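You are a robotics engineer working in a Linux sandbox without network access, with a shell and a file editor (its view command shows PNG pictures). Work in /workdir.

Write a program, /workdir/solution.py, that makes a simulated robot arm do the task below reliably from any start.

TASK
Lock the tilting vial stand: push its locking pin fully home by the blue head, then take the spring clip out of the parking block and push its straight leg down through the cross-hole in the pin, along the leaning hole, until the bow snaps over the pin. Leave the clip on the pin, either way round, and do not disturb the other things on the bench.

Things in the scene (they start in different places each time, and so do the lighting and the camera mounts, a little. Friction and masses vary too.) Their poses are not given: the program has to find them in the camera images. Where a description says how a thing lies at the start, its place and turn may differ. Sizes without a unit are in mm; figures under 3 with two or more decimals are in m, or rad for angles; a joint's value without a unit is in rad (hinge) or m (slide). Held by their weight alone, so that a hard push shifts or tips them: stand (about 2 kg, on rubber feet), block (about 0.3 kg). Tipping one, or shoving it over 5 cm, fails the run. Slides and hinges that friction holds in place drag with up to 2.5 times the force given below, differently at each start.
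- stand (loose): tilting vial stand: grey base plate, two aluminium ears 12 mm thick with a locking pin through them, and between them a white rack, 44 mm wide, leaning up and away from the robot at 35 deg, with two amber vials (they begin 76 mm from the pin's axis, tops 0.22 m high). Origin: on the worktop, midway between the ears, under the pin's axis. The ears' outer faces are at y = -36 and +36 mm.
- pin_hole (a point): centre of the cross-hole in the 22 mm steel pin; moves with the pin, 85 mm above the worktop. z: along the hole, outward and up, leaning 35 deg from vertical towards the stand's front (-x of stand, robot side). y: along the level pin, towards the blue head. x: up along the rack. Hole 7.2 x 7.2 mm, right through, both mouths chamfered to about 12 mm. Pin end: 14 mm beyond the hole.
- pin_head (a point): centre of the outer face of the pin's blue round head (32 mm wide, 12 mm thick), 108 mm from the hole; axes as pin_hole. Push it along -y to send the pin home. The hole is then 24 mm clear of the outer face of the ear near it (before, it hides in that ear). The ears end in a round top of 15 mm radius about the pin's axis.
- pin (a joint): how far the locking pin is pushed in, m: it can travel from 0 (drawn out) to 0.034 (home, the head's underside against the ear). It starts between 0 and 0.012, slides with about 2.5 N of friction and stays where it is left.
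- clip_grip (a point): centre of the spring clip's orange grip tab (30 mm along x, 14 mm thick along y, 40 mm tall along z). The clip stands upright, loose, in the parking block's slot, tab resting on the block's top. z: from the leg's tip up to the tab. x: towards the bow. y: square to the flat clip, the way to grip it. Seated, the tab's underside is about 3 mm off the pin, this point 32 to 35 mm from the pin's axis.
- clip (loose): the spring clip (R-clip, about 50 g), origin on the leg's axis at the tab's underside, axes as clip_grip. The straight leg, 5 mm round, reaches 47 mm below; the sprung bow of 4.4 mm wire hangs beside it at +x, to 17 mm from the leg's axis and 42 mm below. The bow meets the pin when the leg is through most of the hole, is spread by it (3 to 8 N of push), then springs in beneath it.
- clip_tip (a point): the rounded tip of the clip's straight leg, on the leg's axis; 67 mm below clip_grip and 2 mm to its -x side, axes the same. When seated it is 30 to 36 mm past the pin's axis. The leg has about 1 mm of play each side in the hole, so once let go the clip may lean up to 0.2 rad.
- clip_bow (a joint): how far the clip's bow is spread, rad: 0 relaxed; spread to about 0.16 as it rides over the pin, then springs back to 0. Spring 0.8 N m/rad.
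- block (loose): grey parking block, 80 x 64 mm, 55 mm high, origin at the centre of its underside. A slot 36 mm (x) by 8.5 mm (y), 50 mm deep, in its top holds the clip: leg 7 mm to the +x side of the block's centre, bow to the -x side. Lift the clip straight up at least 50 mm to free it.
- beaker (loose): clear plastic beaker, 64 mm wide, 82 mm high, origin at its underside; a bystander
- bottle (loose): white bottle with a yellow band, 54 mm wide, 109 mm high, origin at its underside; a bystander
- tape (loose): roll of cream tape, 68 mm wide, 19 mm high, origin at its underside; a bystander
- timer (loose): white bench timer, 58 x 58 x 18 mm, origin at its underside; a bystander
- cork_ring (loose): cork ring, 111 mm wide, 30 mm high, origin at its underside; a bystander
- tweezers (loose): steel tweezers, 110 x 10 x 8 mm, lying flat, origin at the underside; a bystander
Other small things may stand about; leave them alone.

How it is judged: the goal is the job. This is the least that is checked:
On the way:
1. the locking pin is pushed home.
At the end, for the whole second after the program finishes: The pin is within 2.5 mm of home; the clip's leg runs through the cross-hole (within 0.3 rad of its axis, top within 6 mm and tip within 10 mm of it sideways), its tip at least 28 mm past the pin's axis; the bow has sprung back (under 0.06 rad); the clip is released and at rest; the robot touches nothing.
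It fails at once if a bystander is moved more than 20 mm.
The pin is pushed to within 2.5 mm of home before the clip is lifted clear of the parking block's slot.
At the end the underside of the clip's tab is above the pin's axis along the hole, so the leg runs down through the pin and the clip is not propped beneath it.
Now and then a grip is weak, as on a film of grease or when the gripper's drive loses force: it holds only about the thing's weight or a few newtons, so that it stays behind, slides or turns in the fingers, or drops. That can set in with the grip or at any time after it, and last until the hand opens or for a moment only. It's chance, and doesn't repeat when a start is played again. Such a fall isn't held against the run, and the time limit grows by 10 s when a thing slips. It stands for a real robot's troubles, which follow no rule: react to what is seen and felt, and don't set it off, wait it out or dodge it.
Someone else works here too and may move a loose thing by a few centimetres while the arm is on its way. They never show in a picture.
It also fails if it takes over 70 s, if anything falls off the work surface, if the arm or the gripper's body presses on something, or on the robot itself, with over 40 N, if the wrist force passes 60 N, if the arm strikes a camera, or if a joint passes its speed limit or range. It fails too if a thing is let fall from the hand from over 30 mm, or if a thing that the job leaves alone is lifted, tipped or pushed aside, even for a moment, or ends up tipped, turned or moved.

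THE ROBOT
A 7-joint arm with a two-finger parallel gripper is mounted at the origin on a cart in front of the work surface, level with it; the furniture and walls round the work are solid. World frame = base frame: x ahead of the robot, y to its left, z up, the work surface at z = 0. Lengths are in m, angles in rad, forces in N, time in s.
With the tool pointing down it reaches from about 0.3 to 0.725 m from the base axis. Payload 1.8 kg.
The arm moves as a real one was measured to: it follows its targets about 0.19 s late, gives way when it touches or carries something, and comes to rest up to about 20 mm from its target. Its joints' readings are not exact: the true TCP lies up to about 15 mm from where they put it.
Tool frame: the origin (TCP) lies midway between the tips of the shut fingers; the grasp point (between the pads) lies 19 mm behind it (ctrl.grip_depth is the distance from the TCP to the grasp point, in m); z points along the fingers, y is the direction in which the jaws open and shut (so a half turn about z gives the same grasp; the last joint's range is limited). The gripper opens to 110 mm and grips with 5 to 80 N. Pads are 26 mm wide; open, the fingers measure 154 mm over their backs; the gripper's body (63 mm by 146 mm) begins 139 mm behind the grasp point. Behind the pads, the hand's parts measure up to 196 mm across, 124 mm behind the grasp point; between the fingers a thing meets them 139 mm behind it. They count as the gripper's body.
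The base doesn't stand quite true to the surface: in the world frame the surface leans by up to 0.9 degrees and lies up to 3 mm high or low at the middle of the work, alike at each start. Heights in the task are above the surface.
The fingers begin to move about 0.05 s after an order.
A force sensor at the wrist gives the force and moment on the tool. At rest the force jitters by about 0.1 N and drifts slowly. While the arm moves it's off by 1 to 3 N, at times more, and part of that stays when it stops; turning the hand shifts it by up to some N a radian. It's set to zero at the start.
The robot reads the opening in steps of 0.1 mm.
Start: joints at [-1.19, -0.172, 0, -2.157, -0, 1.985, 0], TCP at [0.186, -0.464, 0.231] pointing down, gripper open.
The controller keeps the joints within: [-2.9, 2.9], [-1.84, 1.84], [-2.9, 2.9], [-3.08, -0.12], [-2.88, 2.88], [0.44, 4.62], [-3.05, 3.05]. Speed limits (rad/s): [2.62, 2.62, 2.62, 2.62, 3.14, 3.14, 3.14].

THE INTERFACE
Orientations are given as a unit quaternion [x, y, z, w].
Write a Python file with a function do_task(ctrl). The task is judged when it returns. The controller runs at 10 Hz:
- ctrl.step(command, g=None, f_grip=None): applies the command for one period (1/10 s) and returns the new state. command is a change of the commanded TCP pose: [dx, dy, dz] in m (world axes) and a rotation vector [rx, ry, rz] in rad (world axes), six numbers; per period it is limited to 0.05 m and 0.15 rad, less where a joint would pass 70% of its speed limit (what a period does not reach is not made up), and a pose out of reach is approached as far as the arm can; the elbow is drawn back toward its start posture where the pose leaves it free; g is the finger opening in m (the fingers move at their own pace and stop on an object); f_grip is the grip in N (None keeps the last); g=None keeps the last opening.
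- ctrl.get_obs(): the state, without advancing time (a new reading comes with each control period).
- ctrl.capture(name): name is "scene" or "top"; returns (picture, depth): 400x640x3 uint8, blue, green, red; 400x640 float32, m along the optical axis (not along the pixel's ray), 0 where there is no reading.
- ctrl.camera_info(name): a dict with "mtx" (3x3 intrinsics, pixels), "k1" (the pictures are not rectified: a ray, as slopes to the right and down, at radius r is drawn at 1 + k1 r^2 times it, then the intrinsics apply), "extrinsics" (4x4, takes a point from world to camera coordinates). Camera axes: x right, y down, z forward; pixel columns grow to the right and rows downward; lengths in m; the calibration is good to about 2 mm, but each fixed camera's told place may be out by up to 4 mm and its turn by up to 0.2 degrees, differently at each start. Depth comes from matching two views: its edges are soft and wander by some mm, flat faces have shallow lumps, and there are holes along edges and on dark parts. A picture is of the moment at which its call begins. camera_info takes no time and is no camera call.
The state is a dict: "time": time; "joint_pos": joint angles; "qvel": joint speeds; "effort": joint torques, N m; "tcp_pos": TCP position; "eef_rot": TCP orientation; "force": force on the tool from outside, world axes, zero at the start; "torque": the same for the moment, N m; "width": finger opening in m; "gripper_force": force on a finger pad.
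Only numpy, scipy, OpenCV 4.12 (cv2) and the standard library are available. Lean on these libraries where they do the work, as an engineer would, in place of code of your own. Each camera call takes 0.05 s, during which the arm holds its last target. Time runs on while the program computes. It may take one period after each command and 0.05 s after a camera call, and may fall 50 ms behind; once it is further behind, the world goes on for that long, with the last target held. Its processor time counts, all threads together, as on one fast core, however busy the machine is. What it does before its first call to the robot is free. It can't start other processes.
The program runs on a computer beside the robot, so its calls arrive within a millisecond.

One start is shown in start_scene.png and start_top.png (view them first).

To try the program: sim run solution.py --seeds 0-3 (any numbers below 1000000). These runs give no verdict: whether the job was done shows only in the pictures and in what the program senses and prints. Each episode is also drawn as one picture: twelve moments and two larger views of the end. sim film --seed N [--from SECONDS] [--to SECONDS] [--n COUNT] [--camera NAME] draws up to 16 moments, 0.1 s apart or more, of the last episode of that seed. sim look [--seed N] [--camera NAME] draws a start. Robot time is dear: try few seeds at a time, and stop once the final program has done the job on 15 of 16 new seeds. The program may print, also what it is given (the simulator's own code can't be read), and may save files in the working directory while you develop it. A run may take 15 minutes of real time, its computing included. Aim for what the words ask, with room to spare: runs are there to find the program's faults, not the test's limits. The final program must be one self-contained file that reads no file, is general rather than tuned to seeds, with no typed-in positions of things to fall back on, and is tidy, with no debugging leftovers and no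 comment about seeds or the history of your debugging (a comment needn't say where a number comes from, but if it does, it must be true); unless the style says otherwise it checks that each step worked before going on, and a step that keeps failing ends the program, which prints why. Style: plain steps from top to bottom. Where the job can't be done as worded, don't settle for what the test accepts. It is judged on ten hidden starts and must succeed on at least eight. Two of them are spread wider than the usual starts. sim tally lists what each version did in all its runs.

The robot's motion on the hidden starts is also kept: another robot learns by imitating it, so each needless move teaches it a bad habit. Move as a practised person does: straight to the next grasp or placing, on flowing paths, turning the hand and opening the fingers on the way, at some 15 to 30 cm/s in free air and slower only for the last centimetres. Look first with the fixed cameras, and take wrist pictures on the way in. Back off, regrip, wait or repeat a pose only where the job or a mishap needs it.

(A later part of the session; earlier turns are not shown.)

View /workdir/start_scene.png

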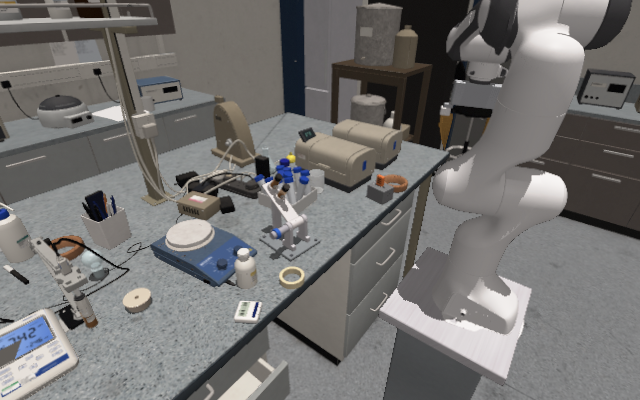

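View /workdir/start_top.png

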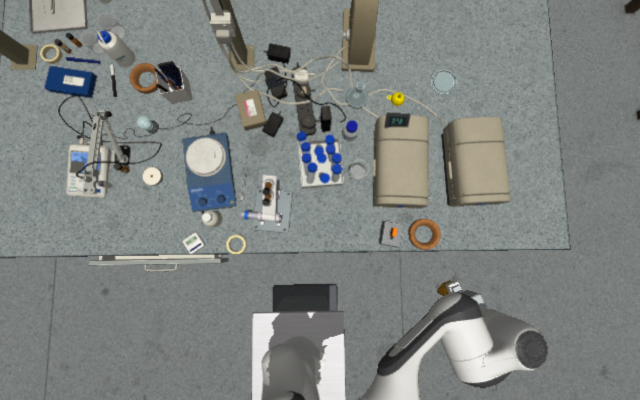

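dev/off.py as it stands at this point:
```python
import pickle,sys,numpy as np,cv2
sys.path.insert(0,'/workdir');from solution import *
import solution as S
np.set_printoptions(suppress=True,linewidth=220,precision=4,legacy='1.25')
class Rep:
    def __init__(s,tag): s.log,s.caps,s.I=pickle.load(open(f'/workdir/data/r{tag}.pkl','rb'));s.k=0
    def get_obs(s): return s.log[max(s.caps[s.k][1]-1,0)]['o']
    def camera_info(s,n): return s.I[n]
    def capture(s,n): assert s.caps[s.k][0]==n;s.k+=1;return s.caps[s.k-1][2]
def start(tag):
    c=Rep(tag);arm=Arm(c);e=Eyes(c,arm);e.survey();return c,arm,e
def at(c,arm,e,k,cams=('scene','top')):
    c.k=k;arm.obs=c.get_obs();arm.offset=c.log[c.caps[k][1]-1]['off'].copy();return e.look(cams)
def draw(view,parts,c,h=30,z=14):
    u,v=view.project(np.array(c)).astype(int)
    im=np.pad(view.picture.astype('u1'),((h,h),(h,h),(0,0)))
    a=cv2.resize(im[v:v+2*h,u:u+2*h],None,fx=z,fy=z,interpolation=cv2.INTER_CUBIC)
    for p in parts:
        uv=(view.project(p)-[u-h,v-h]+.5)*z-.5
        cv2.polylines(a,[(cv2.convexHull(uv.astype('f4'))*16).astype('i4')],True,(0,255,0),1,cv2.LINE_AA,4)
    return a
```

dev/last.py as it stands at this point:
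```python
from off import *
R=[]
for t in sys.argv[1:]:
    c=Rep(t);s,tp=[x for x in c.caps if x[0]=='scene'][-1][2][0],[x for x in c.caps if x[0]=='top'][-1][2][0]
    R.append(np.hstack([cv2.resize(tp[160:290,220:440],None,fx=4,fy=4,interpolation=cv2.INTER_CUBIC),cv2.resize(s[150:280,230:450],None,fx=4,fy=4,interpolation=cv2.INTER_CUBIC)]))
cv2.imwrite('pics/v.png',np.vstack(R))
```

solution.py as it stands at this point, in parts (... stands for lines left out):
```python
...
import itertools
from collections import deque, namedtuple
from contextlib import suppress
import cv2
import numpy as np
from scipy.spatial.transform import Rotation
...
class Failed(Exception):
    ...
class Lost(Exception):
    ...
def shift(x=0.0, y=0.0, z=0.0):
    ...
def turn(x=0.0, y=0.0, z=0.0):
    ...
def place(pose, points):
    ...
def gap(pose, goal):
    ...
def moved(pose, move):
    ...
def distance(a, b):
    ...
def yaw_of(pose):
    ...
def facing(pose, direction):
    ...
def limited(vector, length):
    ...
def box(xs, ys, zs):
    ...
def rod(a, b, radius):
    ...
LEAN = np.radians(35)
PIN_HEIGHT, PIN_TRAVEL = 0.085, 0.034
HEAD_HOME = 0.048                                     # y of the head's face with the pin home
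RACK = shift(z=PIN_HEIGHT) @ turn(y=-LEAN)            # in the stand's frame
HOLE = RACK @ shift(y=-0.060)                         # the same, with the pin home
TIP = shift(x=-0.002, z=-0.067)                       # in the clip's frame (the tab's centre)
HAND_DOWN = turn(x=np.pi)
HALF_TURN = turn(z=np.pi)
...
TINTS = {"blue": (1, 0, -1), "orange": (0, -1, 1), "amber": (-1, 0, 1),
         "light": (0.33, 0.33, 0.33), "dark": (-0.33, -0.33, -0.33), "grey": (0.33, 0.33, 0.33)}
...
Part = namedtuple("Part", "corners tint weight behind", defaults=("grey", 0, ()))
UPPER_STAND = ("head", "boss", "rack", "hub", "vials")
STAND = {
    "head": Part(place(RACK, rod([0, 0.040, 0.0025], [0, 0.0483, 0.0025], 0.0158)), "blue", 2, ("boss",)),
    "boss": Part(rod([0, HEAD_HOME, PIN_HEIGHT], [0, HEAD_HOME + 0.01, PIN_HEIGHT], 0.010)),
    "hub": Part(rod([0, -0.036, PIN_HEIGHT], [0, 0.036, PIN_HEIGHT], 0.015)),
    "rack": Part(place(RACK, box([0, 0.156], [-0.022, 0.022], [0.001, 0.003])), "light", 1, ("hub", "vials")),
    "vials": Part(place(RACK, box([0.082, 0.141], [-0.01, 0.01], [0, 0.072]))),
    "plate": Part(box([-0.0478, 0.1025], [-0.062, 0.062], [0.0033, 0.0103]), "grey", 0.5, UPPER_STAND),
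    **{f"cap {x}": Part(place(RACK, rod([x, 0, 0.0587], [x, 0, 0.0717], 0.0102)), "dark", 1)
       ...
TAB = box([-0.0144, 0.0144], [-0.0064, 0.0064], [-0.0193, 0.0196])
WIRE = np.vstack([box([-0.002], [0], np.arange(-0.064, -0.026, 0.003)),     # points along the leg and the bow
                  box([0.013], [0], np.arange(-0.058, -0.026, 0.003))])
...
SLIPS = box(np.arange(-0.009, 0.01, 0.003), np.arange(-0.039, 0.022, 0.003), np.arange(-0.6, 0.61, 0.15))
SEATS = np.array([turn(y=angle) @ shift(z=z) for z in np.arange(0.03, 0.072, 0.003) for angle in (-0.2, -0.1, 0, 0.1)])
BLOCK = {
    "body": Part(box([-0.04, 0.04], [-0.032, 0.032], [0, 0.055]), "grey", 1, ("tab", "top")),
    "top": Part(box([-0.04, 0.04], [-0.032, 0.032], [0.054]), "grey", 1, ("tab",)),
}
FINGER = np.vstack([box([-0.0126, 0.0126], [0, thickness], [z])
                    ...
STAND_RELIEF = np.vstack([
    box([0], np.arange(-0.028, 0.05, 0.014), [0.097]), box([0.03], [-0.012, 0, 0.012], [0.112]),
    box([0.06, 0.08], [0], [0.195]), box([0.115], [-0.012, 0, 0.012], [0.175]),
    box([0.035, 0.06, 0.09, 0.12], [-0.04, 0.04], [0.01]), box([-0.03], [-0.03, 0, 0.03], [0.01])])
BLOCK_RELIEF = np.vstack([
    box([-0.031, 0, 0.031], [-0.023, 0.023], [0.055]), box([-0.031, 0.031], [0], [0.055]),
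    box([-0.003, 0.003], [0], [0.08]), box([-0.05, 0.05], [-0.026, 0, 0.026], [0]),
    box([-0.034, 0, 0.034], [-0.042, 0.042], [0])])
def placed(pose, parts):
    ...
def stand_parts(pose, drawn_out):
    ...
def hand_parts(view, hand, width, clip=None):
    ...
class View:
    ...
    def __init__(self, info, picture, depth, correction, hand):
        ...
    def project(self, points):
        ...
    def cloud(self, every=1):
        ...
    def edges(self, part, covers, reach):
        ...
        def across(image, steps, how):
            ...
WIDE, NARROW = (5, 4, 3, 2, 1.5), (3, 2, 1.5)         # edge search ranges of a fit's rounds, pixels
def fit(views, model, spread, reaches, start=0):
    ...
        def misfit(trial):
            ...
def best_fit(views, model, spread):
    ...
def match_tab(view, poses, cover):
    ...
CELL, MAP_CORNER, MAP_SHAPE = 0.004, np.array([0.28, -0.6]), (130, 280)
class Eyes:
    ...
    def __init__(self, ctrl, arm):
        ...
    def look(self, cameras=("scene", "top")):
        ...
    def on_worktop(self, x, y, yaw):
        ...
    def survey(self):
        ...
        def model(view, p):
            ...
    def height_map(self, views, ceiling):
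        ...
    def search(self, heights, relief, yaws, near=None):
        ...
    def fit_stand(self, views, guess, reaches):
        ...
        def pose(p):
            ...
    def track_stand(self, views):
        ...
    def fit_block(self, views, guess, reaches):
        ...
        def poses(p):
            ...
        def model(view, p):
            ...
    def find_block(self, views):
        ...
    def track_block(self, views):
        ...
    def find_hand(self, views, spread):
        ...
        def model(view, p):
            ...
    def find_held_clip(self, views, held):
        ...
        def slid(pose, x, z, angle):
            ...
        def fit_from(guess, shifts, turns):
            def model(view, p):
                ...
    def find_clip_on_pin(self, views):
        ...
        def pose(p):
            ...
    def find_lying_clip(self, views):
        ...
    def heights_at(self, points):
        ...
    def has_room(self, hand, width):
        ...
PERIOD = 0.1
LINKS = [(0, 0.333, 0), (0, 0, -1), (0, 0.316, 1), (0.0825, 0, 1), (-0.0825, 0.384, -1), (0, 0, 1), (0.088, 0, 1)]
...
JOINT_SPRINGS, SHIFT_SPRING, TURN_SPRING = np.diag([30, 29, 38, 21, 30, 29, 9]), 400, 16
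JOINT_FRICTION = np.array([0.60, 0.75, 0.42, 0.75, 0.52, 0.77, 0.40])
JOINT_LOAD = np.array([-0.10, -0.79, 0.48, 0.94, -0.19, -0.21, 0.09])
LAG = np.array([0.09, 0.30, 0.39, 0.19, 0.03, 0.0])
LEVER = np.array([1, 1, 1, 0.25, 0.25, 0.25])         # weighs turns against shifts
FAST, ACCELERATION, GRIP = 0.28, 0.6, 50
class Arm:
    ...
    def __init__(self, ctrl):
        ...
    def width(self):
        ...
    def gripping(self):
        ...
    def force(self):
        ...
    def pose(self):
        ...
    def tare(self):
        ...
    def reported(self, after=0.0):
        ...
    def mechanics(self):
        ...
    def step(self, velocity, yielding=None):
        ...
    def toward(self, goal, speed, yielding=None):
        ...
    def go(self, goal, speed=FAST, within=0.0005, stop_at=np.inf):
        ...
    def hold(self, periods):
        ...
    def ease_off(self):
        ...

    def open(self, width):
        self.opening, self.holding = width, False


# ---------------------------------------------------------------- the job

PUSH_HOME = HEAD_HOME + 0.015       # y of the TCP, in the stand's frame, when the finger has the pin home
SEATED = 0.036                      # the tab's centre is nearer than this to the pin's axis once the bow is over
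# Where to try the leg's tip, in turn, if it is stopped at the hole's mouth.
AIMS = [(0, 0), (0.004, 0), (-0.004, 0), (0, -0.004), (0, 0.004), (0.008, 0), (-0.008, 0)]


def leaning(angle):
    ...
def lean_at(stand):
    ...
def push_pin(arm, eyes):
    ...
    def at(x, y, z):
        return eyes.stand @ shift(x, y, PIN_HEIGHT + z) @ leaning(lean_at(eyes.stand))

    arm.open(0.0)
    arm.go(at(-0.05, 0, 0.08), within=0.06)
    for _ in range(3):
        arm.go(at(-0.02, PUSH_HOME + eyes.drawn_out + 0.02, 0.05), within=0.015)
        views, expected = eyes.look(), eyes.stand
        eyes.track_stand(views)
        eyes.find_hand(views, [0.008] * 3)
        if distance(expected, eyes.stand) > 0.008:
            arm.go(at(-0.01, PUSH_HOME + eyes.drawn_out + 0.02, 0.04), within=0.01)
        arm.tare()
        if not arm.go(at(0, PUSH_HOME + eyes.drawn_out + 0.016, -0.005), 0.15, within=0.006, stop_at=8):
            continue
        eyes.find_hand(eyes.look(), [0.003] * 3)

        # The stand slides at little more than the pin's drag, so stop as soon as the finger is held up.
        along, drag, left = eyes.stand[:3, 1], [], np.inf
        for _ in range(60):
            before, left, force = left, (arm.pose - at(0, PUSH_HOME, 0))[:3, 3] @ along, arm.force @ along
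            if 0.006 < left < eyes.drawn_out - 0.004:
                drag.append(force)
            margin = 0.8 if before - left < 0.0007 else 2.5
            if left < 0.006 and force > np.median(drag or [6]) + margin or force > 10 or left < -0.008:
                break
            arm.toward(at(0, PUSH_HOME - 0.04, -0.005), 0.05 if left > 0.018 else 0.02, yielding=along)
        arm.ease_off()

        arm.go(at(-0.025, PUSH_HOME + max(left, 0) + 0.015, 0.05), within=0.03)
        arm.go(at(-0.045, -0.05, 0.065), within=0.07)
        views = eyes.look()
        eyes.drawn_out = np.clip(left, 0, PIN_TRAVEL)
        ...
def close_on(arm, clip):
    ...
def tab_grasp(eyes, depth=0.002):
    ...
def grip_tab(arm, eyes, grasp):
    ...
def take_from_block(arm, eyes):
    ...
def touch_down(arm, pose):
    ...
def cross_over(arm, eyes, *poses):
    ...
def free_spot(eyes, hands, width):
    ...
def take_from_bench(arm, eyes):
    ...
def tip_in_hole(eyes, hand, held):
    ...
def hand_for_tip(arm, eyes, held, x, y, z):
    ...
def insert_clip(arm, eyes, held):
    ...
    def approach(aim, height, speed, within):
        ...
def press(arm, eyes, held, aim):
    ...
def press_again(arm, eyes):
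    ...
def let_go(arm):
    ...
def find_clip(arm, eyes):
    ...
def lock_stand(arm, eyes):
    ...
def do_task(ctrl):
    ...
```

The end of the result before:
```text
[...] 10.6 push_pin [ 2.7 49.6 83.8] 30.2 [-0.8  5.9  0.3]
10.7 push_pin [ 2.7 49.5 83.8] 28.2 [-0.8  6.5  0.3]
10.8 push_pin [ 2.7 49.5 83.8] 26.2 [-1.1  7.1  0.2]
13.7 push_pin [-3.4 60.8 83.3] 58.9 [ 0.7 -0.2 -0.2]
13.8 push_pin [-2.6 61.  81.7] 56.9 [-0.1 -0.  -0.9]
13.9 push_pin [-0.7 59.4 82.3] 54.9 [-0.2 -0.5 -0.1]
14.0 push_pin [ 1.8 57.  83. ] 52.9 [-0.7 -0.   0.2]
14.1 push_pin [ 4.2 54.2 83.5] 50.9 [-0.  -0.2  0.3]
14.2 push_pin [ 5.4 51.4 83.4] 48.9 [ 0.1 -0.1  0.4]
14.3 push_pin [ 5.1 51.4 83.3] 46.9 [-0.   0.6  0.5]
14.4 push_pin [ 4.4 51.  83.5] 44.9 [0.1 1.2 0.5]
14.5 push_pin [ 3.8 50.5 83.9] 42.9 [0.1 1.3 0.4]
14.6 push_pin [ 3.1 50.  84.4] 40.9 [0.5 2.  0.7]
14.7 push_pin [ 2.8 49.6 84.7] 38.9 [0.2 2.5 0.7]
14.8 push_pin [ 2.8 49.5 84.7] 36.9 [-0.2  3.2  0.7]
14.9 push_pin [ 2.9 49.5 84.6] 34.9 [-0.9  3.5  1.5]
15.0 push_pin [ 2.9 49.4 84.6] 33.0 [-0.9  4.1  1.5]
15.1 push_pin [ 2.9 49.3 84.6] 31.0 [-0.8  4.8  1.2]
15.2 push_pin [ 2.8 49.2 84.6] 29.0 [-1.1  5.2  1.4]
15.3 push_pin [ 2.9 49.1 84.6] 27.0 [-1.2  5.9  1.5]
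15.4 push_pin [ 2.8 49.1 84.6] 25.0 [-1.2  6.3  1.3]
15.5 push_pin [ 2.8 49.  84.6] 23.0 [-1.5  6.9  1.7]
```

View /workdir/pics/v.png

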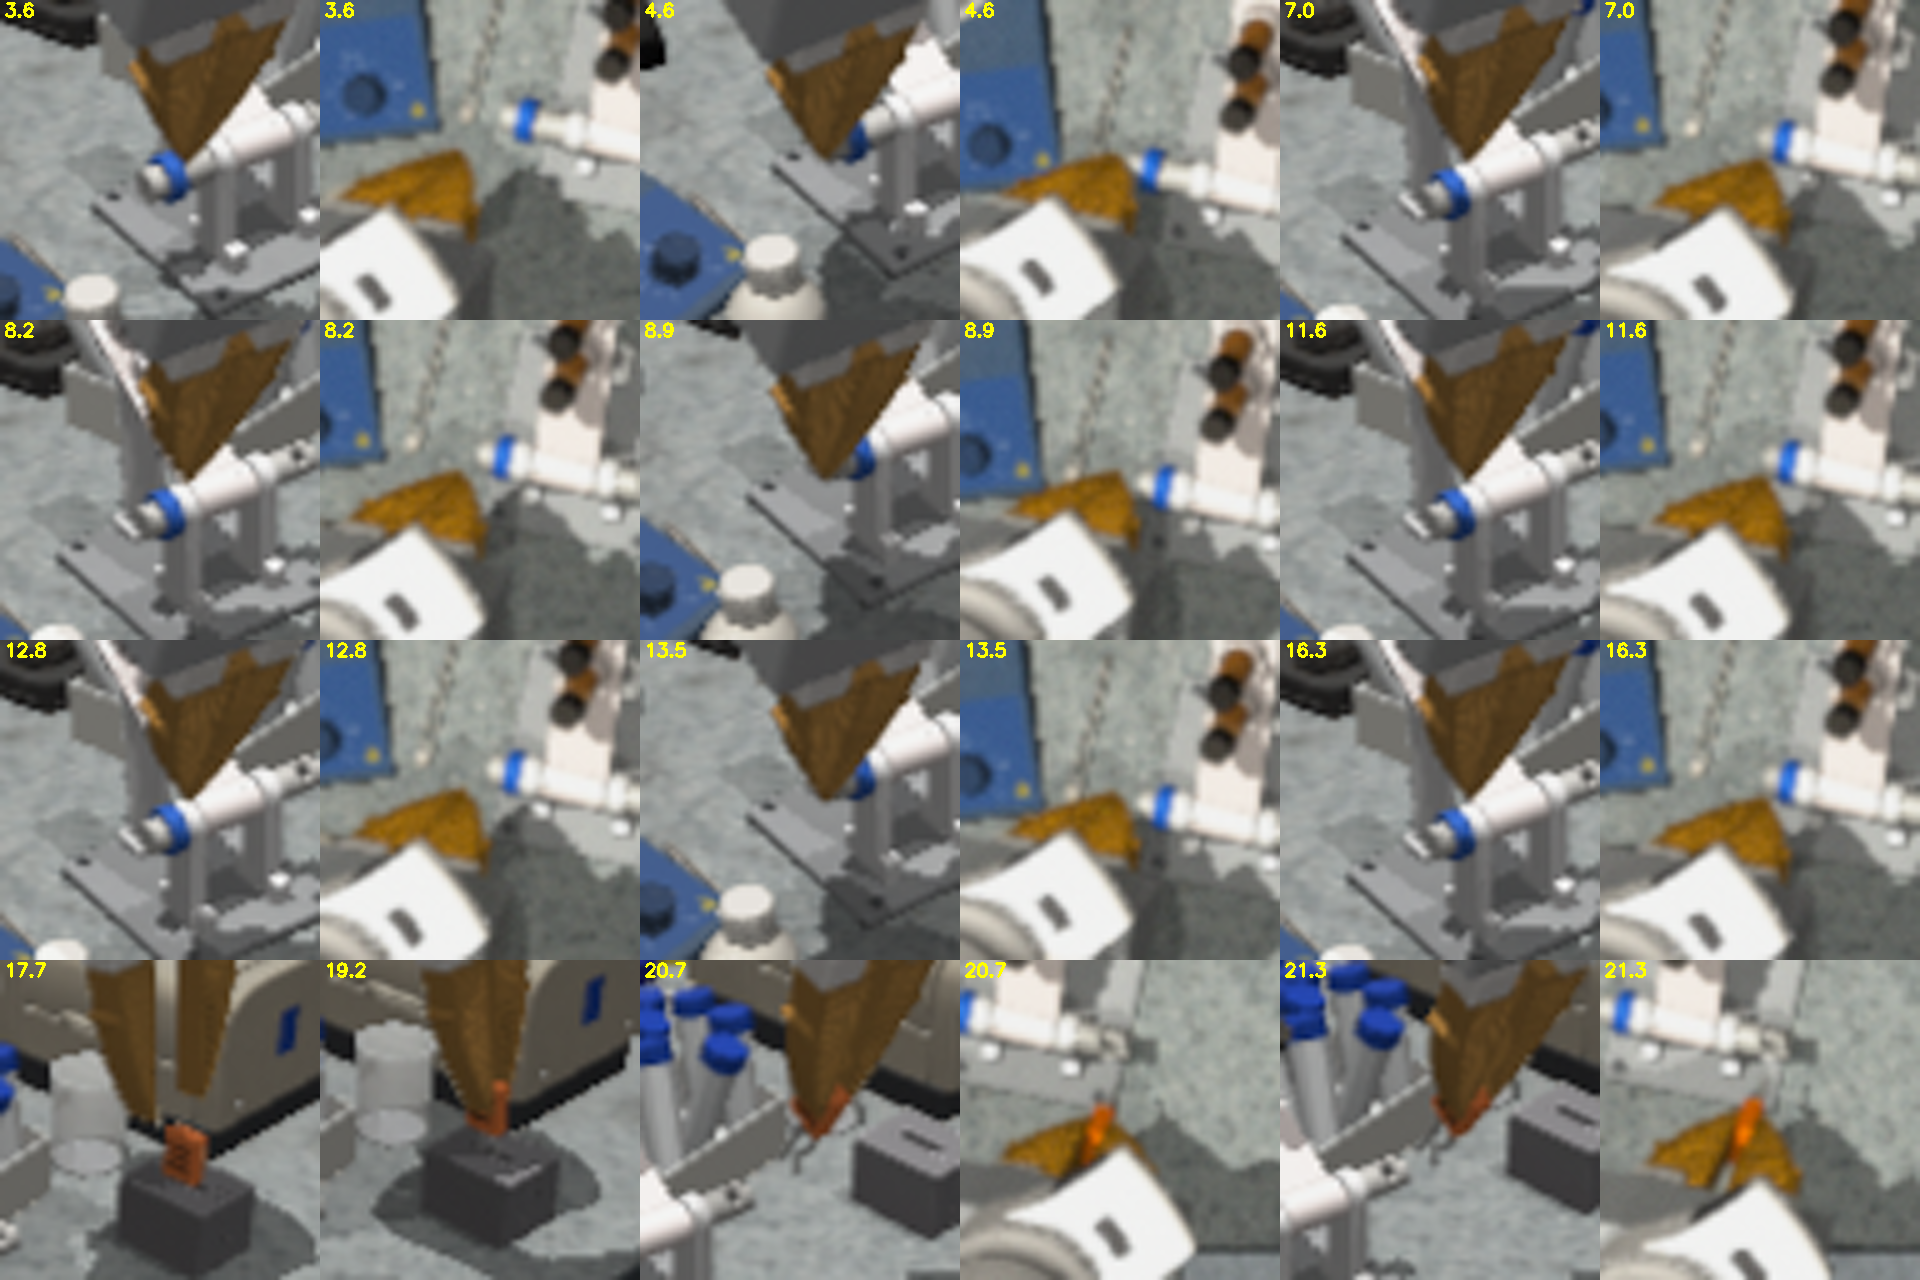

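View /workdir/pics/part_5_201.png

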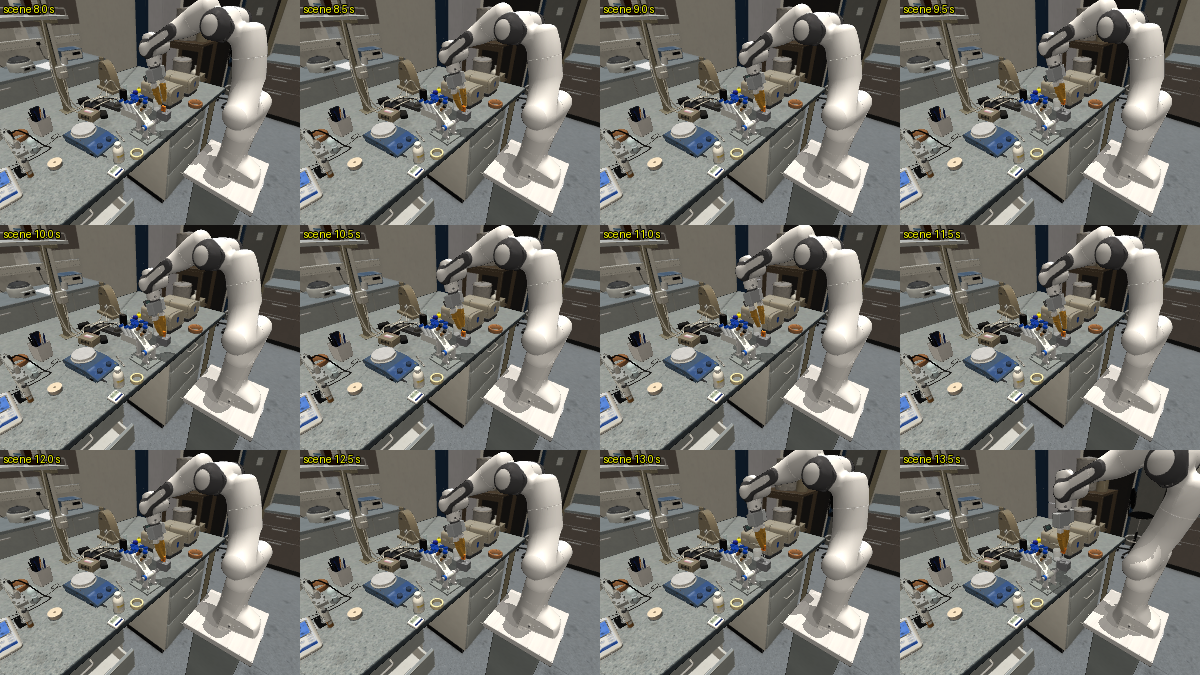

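```bash
cd /workdir && cat > dev/o14.py <<'E'
from off import *
import glob
np.set_printoptions(precision=1)
for f in sorted(glob.glob('data/r*.txt')):
    tag=f[6:11];c,arm,e=start(tag)
    low=[(round(l['o']['time'],1),round(float(l['o']['gripper_force']))) for l in c.log if l.get('hold') and l['o']['gripper_force']<45]
    e.track_stand(at(c,arm,e,2));v=at(c,arm,e,6);S0=e.stand;out=[]
    for reaches in (NARROW,WIDE,NARROW+NARROW,(3,3,3,3,2,1.5)):
        r=[]
        for d in (0,.002,.004,.007):
            e.drawn_out=d;r.append(e.fit_stand(v,S0,reaches)[2])
        out.append(np.array(r)*1e3)
    print(tag,*out,low[:3],len(low))
E
python3 dev/o14.py
```

```text
02423 [-0.4 -0.3 -0.2 -0.1] [-0.4 -0.3 -0.2 -0. ] [-0.4 -0.3 -0.2  0. ] [-0.4 -0.4 -0.2 -0. ] [] 0
06110 [-0.2 -0.1  0.   0.2] [-0.1 -0.2 -0.   0.1] [-0.2 -0.2  0.   0.1] [-0.3 -0.1  0.   0.1] [] 0
10031 [-0.6 -0.5  2.1  2.3] [-0.6 -0.5 -0.4  2.2] [-0.6 -0.4  2.2  2.3] [-0.6 -0.4 -0.2  2.2] [] 0
10117 [-1.  -0.8 -0.8 -0.6] [-0.9 -0.8 -0.7 -0.6] [-0.9 -0.9 -0.7 -0.6] [-0.9 -0.9 -0.7 -0.6] [] 0
12856 [0.4 0.4 0.5 0.6] [0.4 0.4 0.6 0.6] [0.4 0.4 0.5 0.5] [0.4 0.4 0.4 0.6] [(9.2, 1), (9.3, 0), (9.4, 0)] 55
28134 [0.6 0.8 0.8 0.8] [0.7 0.7 0.8 0.8] [0.7 0.7 0.8 0.8] [0.6 0.7 0.8 0.9] [] 0
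33100 [-1.6 -1.4 -0.   1.4] [-1.7 -1.6 -1.4 -0.8] [-1.7 -1.5 -1.3  0.7] [-1.7 -1.5 -1.3 -0.8] [] 0
40979 [0.6 0.8 0.9 1. ] [0.6 0.8 0.9 1.1] [0.6 0.7 0.9 1. ] [0.6 0.7 0.9 1.1] [] 0
50557 [0.3 0.4 0.4 0.5] [0.4 0.3 0.5 0.5] [0.3 0.4 0.4 0.5] [0.3 0.3 0.4 0.5] [] 0
52376 [0.2 0.3 0.4 0.5] [0.2 0.3 0.4 0.5] [0.2 0.3 0.4 0.5] [0.2 0.3 0.4 0.5] [] 0
61596 [0.9 1.  1.1 1.3] [1.  1.  1.1 1.2] [0.9 1.  1.2 1.2] [0.9 1.  1.2 1.3] [(11.4, 0), (11.5, 0), (11.6, 0)] 5
64186 [0.2 0.4 0.6 0.7] [0.2 0.4 0.5 0.8] [0.2 0.4 0.5 0.8] [0.3 0.4 0.5 0.8] [(14.5, 0), (14.6, 0), (14.7, 0)] 33
72958 [-1.2 -1.  -0.8 -0.5] [-1.2 -1.  -0.8 -0.4] [-1.2 -0.6 -0.9 -0.5] [-1.2 -1.  -0.8 -0.4] [] 0
73542 [0.7 0.8 0.9 0.9] [0.7 0.8 0.8 0.9] [0.7 0.8 0.9 0.9] [0.7 0.8 0.8 0.9] [(10.5, 0), (10.6, 0), (10.7, 0)] 5
74235 [0.  0.1 0.1 0.2] [0.  0.1 0.1 0.2] [0.  0.1 0.1 0.2] [-0.   0.1  0.1  0.2] [] 0
75698 [0.7 0.8 0.8 0.9] [0.7 0.8 0.8 0.8] [0.7 0.7 0.7 0.9] [0.7 0.7 0.8 0.8] [(11.9, 37), (12.0, 5)] 2
77343 [0.3 0.3 0.4 0.4] [0.2 0.3 0.4 0.5] [0.2 0.3 0.4 0.4] [0.2 0.3 0.4 0.5] [(13.7, 0), (13.8, 0), (13.9, 0)] 10
86743 [-0.1  0.8  0.8  1. ] [-0.6  0.7  0.8  1.1] [0.4 0.7 0.9 1. ] [-0.4  0.6  0.9  1.1] [(10.9, 0), (11.0, 0), (11.1, 0)] 5
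92995 [0.4 0.6 0.7 0.9] [0.5 0.6 0.7 0.9] [0.5 0.5 0.7 0.8] [0.5 0.5 0.7 0.9] [] 0
```

```bash
cd /workdir && cat > dev/o15.py <<'E'
from off import *
import glob
np.set_printoptions(precision=1)
for f in sorted(glob.glob('data/r*.txt')):
    tag=f[6:11];c,arm,e=start(tag)
    v=at(c,arm,e,2);e.track_stand(v);e.track_stand(v);S0,d0=e.stand,e.drawn_out;v6=at(c,arm,e,6);r=[];q=[]
    for d in (.002,.003,.004,.006):
        e.drawn_out=d0-d;r.append(e.fit_stand(v,S0,NARROW)[2]-d0)
        e.drawn_out=-d;q.append(e.fit_stand(v6,S0,NARROW)[2])
    l=[l for l in c.log[:c.caps[6][1]] if l['stack'][1:3]==['toward','push_pin']][-1]
    print(tag,np.array(r)*1e3,np.array(q)*1e3,'left',(place(np.linalg.inv(S0),l['o']['tcp_pos']+l['off'])-[0,PUSH_HOME,.085])*1e3)
E
python3 dev/o15.py
```

```text
02423 [-0.1 -0.1 -0.1 -0.2] [-0.5 -0.5 -0.6 -0.7] left [ 0.4  2.8 -3. ]
06110 [-0.1 -0.1 -0.2 -0.3] [-0.3 -0.3 -0.3 -0.4] left [ 0.6  5.6 -0.5]
10031 [-0.1 -0.1 -0.4 -0.4] [-0.7 -0.9 -0.9 -0.9] left [-1.1  3.2  0.2]
10117 [ 0.  -0.1 -0.1 -0.1] [-1.  -1.1 -1.2 -1.2] left [-1.3  1.6  1. ]
12856 [-0.1 -0.1 -0.1 -0.2] [0.4 0.2 0.3 0.2] left [-1.9  1.9  1.3]
28134 [-0.1 -0.1 -0.2 -0.2] [0.6 0.6 0.6 0.5] left [-0.7  2.   0.1]
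33100 [-0.1 -0.2 -0.2 -0.3] [-1.7 -1.8 -1.9 -1.9] left [-1.1  2.8 -1.4]
40979 [ 0.1 -0.2 -0.3 -0.3] [0.4 0.3 0.3 0.1] left [ 0.1  4.8 -1.1]
50557 [ 0.  -0.  -0.1 -0.1] [0.2 0.3 0.2 0.2] left [ 0.2 -7.6  0.1]
52376 [-0.  -0.1 -0.1 -0.2] [0.2 0.1 0.1 0. ] left [-1.2 -1.9  2.2]
61596 [-0.1 -0.1 -0.1 -0.2] [0.8 0.8 0.8 0.7] left [-0.2  4.9 -1.8]
64186 [-0.1 -0.1 -0.1 -0.2] [ 0.1 -0.1 -0.1 -0.2] left [-0.9  3.8 -0.1]
72958 [-0.1 -0.1 -0.2 -0.3] [-1.2 -1.3 -1.4 -1.6] left [-1.8 -0.2 -1. ]
73542 [-0.  -0.1 -0.1 -0.2] [0.6 0.6 0.6 0.5] left [-1.9  3.1 -0.8]
74235 [-0.1 -0.1 -0.1 -0.2] [-0.  -0.  -0.1 -0.2] left [-0.6  2.  -0.5]
75698 [-0.1 -0.1 -0.2 -0.3] [0.6 0.5 0.6 0.4] left [-0.9 -3.1  1.1]
77343 [-0.2 -0.2 -0.2 -0.3] [0.1 0.1 0.1 0. ] left [-1.2  1.2  1. ]
86743 [-0.1 -0.1 -0.2 -0.2] [-1.6 -1.6 -1.8 -1.9] left [-0.4  2.8  3.2]
92995 [-0.1 -0.1 -0.1 -0.2] [0.4 0.4 0.3 0.2] left [-4.5  0.8 -1.7]
```

```bash
cd /workdir && python3 - <<'E'
s=open('solution.py').read()
def rep(a,b):
    global s
    assert a in s,a
    s=s.replace(a,b)
rep("HEAD_HOME + 0.015 ","HEAD_HOME + 0.017 ")
rep("eyes.drawn_out = np.clip(left, 0, PIN_TRAVEL)","eyes.drawn_out = np.clip(left - 0.005, 0, PIN_TRAVEL)       # the head's fit settles best from the inside")
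open('solution.py','w').write(s)
E
sim run solution.py --seeds 300-305
```

```text
seed 300: ran (17.62 s, 0.42 s of it while the program computed)
  peaks (forces smoothed over 0.04 s; joint_speed as a share of its limit): {'wrist_N': 13.24, 'joint_speed': 0.32}; upsets: ['stand was moved 15 mm at 2.8 s']
  printed:
    Done: the pin is home and the clip is seated.
seed 301: ran (18.62 s, 0.42 s of it while the program computed)
  peaks (forces smoothed over 0.04 s; joint_speed as a share of its limit): {'wrist_N': 12.38, 'joint_speed': 0.42}; upsets: ['stand was moved 23 mm at 2.5 s']
  printed:
    Done: the pin is home and the clip is seated.
seed 302: ran (18.22 s, 0.42 s of it while the program computed)
  peaks (forces smoothed over 0.04 s; joint_speed as a share of its limit): {'wrist_N': 8.38, 'joint_speed': 0.34}; upsets: ['stand was moved 35 mm at 2.8 s']
  printed:
    Done: the pin is home and the clip is seated.
seed 303: ran (16.0 s, 0.3 s of it while the program computed)
  peaks (forces smoothed over 0.04 s; joint_speed as a share of its limit): {'wrist_N': 13.1, 'joint_speed': 0.47}
  printed:
    Done: the pin is home and the clip is seated.
seed 304: ran (16.05 s, 0.25 s of it while the program computed)
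  peaks (forces smoothed over 0.04 s; joint_speed as a share of its limit): {'wrist_N': 13.25, 'joint_speed': 0.56}
  printed:
    Done: the pin is home and the clip is seated.
seed 305: ran (17.02 s, 0.42 s of it while the program computed)
  peaks (forces smoothed over 0.04 s; joint_speed as a share of its limit): {'wrist_N': 10.39, 'joint_speed': 0.45}; upsets: ['stand was moved 32 mm at 2.1 s']
  printed:
    Done: the pin is home and the clip is seated.
seed 300 drawn, picture: /workdir/pics/film_76_300.png
seed 301 drawn, picture: /workdir/pics/film_76_301.png
seed 302 drawn, picture: /workdir/pics/film_76_302.png
seed 303 drawn, picture: /workdir/pics/film_76_303.png
seed 304 drawn, picture: /workdir/pics/film_76_304.png
seed 305 drawn, picture: /workdir/pics/film_76_305.png
6 run
```

```bash
cd /workdir && sim run solution.py --seeds 306-310 | grep -v drawn;  sim run solution.py --seeds 311-315 | grep -v drawn; sim tally | tail -1
```

```text
seed 306: ran (17.74 s, 0.44 s of it while the program computed)
  peaks (forces smoothed over 0.04 s; joint_speed as a share of its limit): {'wrist_N': 9.77, 'joint_speed': 0.24}; upsets: ['stand was moved 31 mm at 2.6 s']
  printed:
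    Done: the pin is home and the clip is seated.
seed 307: ran (16.32 s, 0.32 s of it while the program computed)
  peaks (forces smoothed over 0.04 s; joint_speed as a share of its limit): {'wrist_N': 11.96, 'joint_speed': 0.47}
  printed:
    Done: the pin is home and the clip is seated.
seed 308: ran (17.75 s, 0.45 s of it while the program computed)
  peaks (forces smoothed over 0.04 s; joint_speed as a share of its limit): {'wrist_N': 10.64, 'joint_speed': 0.36}; upsets: ['stand was moved 21 mm at 2.8 s']
  printed:
    Done: the pin is home and the clip is seated.
seed 309: ran (15.82 s, 0.32 s of it while the program computed)
  peaks (forces smoothed over 0.04 s; joint_speed as a share of its limit): {'wrist_N': 11.28, 'joint_speed': 0.49}
  printed:
    Done: the pin is home and the clip is seated.
seed 310: ran (17.34 s, 0.24 s of it while the program computed)
  peaks (forces smoothed over 0.04 s; joint_speed as a share of its limit): {'wrist_N': 11.12, 'joint_speed': 0.33}
  printed:
    Done: the pin is home and the clip is seated.
5 run
seed 311: ran (16.38 s, 0.28 s of it while the program computed)
  peaks (forces smoothed over 0.04 s; joint_speed as a share of its limit): {'wrist_N': 11.72, 'joint_speed': 0.51}
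  printed:
    Done: the pin is home and the clip is seated.
seed 312: ran (20.52 s, 0.42 s of it while the program computed)
  peaks (forces smoothed over 0.04 s; joint_speed as a share of its limit): {'wrist_N': 11.7, 'joint_speed': 0.36}; upsets: ['stand was moved 31 mm at 3.0 s']
  printed:
    The clip is not firmly in the fingers; looking for it.
    Done: the pin is home and the clip is seated.
seed 313: ran (18.02 s, 0.42 s of it while the program computed)
  peaks (forces smoothed over 0.04 s; joint_speed as a share of its limit): {'wrist_N': 9.5, 'joint_speed': 0.33}; upsets: ['stand was moved 16 mm at 2.6 s']
  printed:
    Done: the pin is home and the clip is seated.
seed 314: ran (17.66 s, 0.36 s of it while the program computed)
  peaks (forces smoothed over 0.04 s; joint_speed as a share of its limit): {'wrist_N': 12.72, 'joint_speed': 0.41}; upsets: ['stand was moved 18 mm at 2.4 s']
  printed:
    Done: the pin is home and the clip is seated.
seed 315: ran (16.85 s, 0.25 s of it while the program computed)
  peaks (forces smoothed over 0.04 s; joint_speed as a share of its limit): {'wrist_N': 9.18, 'joint_speed': 0.43}
  printed:
    Done: the pin is home and the clip is seated.
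5 run
version 13, solution.py as it stands: 16 runs, on seeds 300-315; peak wrist force 13 N, highest fall 1 mm, largest shift of a thing to be left alone 3 mm
```

```bash
cd /workdir && python3 - <<'E'
import cv2,glob,numpy as np
T=[]
for s in range(300,316):
    im=cv2.imread(glob.glob(f'pics/film_*_{s}.png')[0])
    a=cv2.resize(im[850:970,810:970],None,fx=3,fy=3,interpolation=cv2.INTER_CUBIC);cv2.putText(a,str(s),(5,22),0,.8,(0,255,255),2);T.append(a)
cv2.imwrite('pics/v.png',np.vstack([np.hstack(T[i:i+4]) for i in range(0,16,4)]))
E
sim film --seed 312 --from 9 --to 14 --n 12 --camera scene; grep -n "print\|open(\|seed" solution.py; awk 'length>120' solution.py; wc -l solution.py
```

View /workdir/pics/v.png

```text
picture: /workdir/pics/part_6_312.png
637:    def open(self, width):
664:    arm.open(0.0)
731:    arm.open(0.05)
803:    arm.open(width)
815:    arm.open(width)
885:    arm.open(0.04)
892:    arm.open(max(arm.width, 0.012) + 0.024)
929:            print("The clip is not firmly in the fingers; looking for it.")
945:        print("Done: the pin is home and the clip is seated.")
947:        print(f"Stopped: {reason}.")
951 solution.py
```

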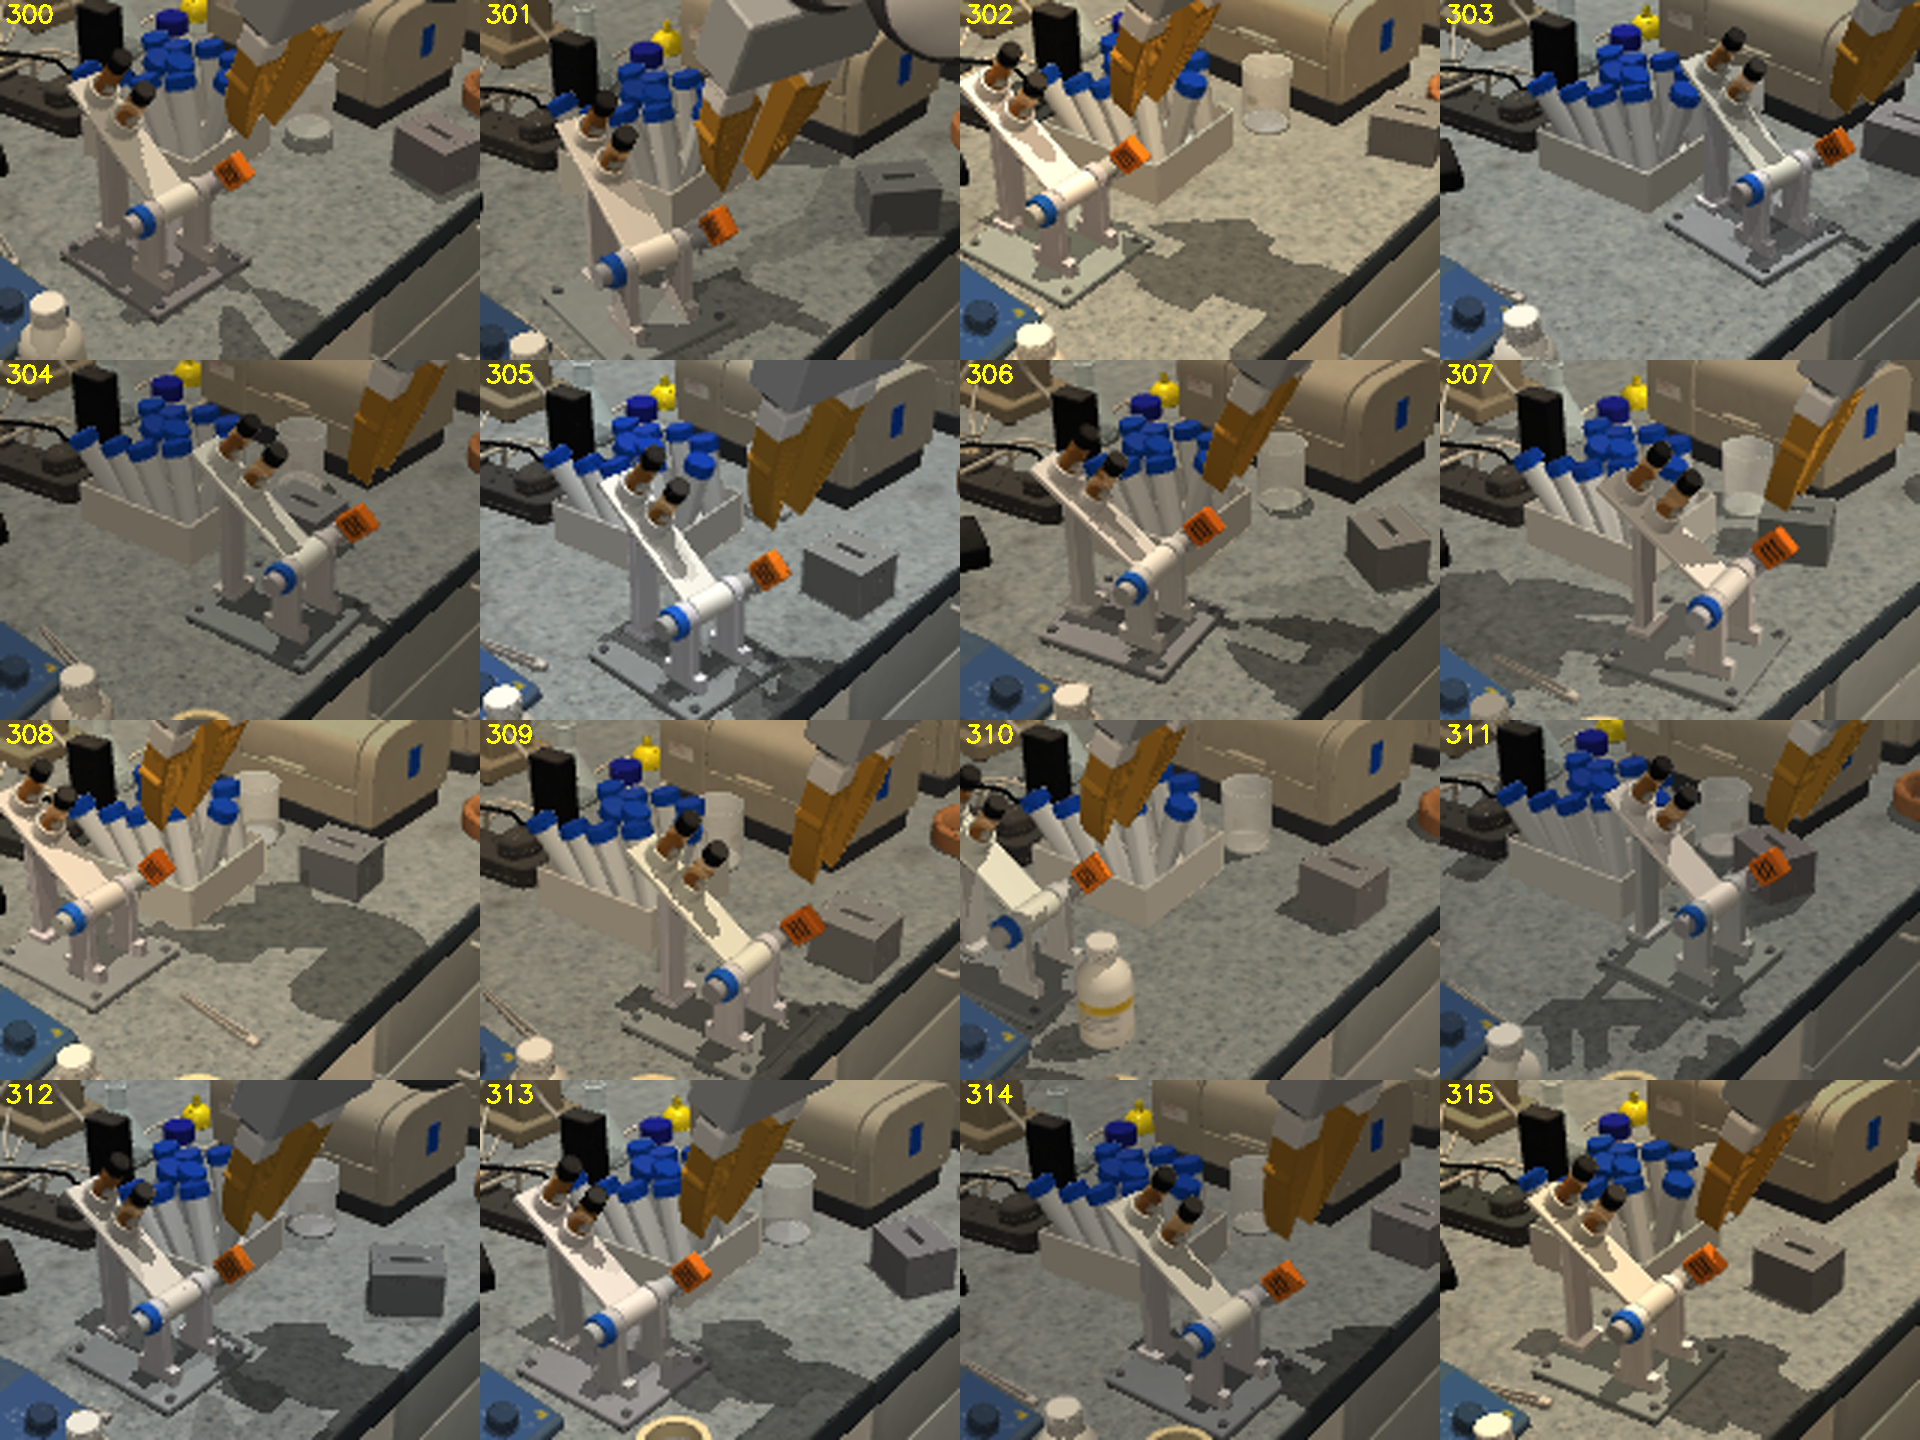

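View /workdir/pics/part_6_312.png

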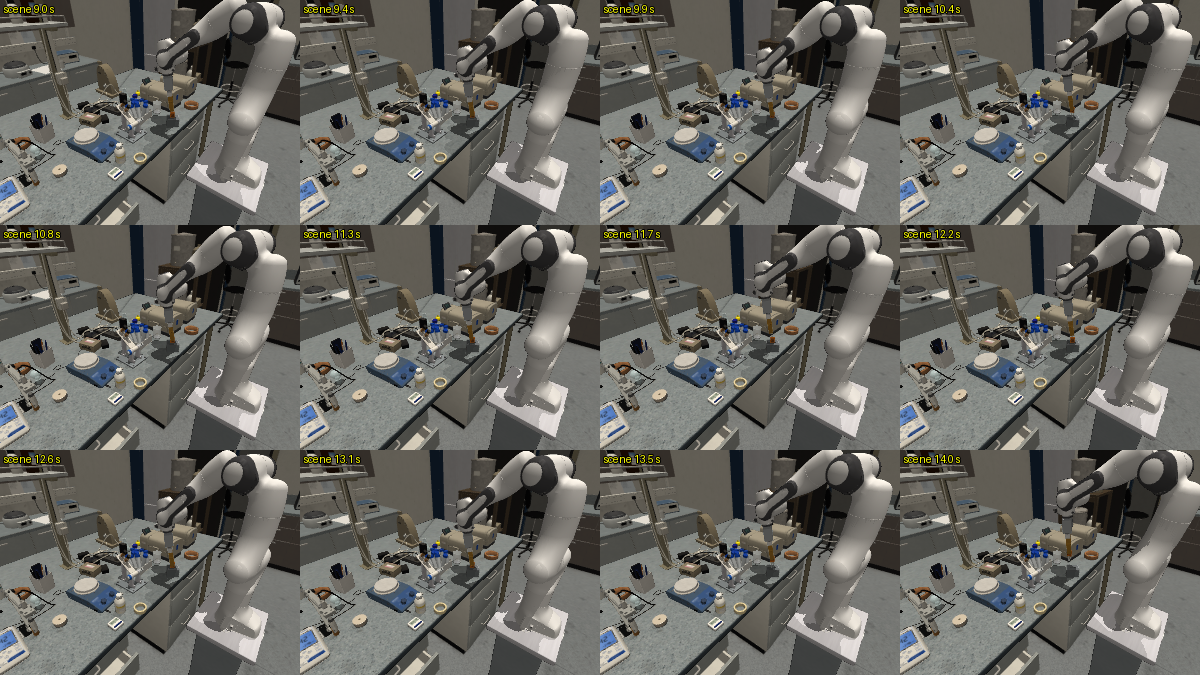

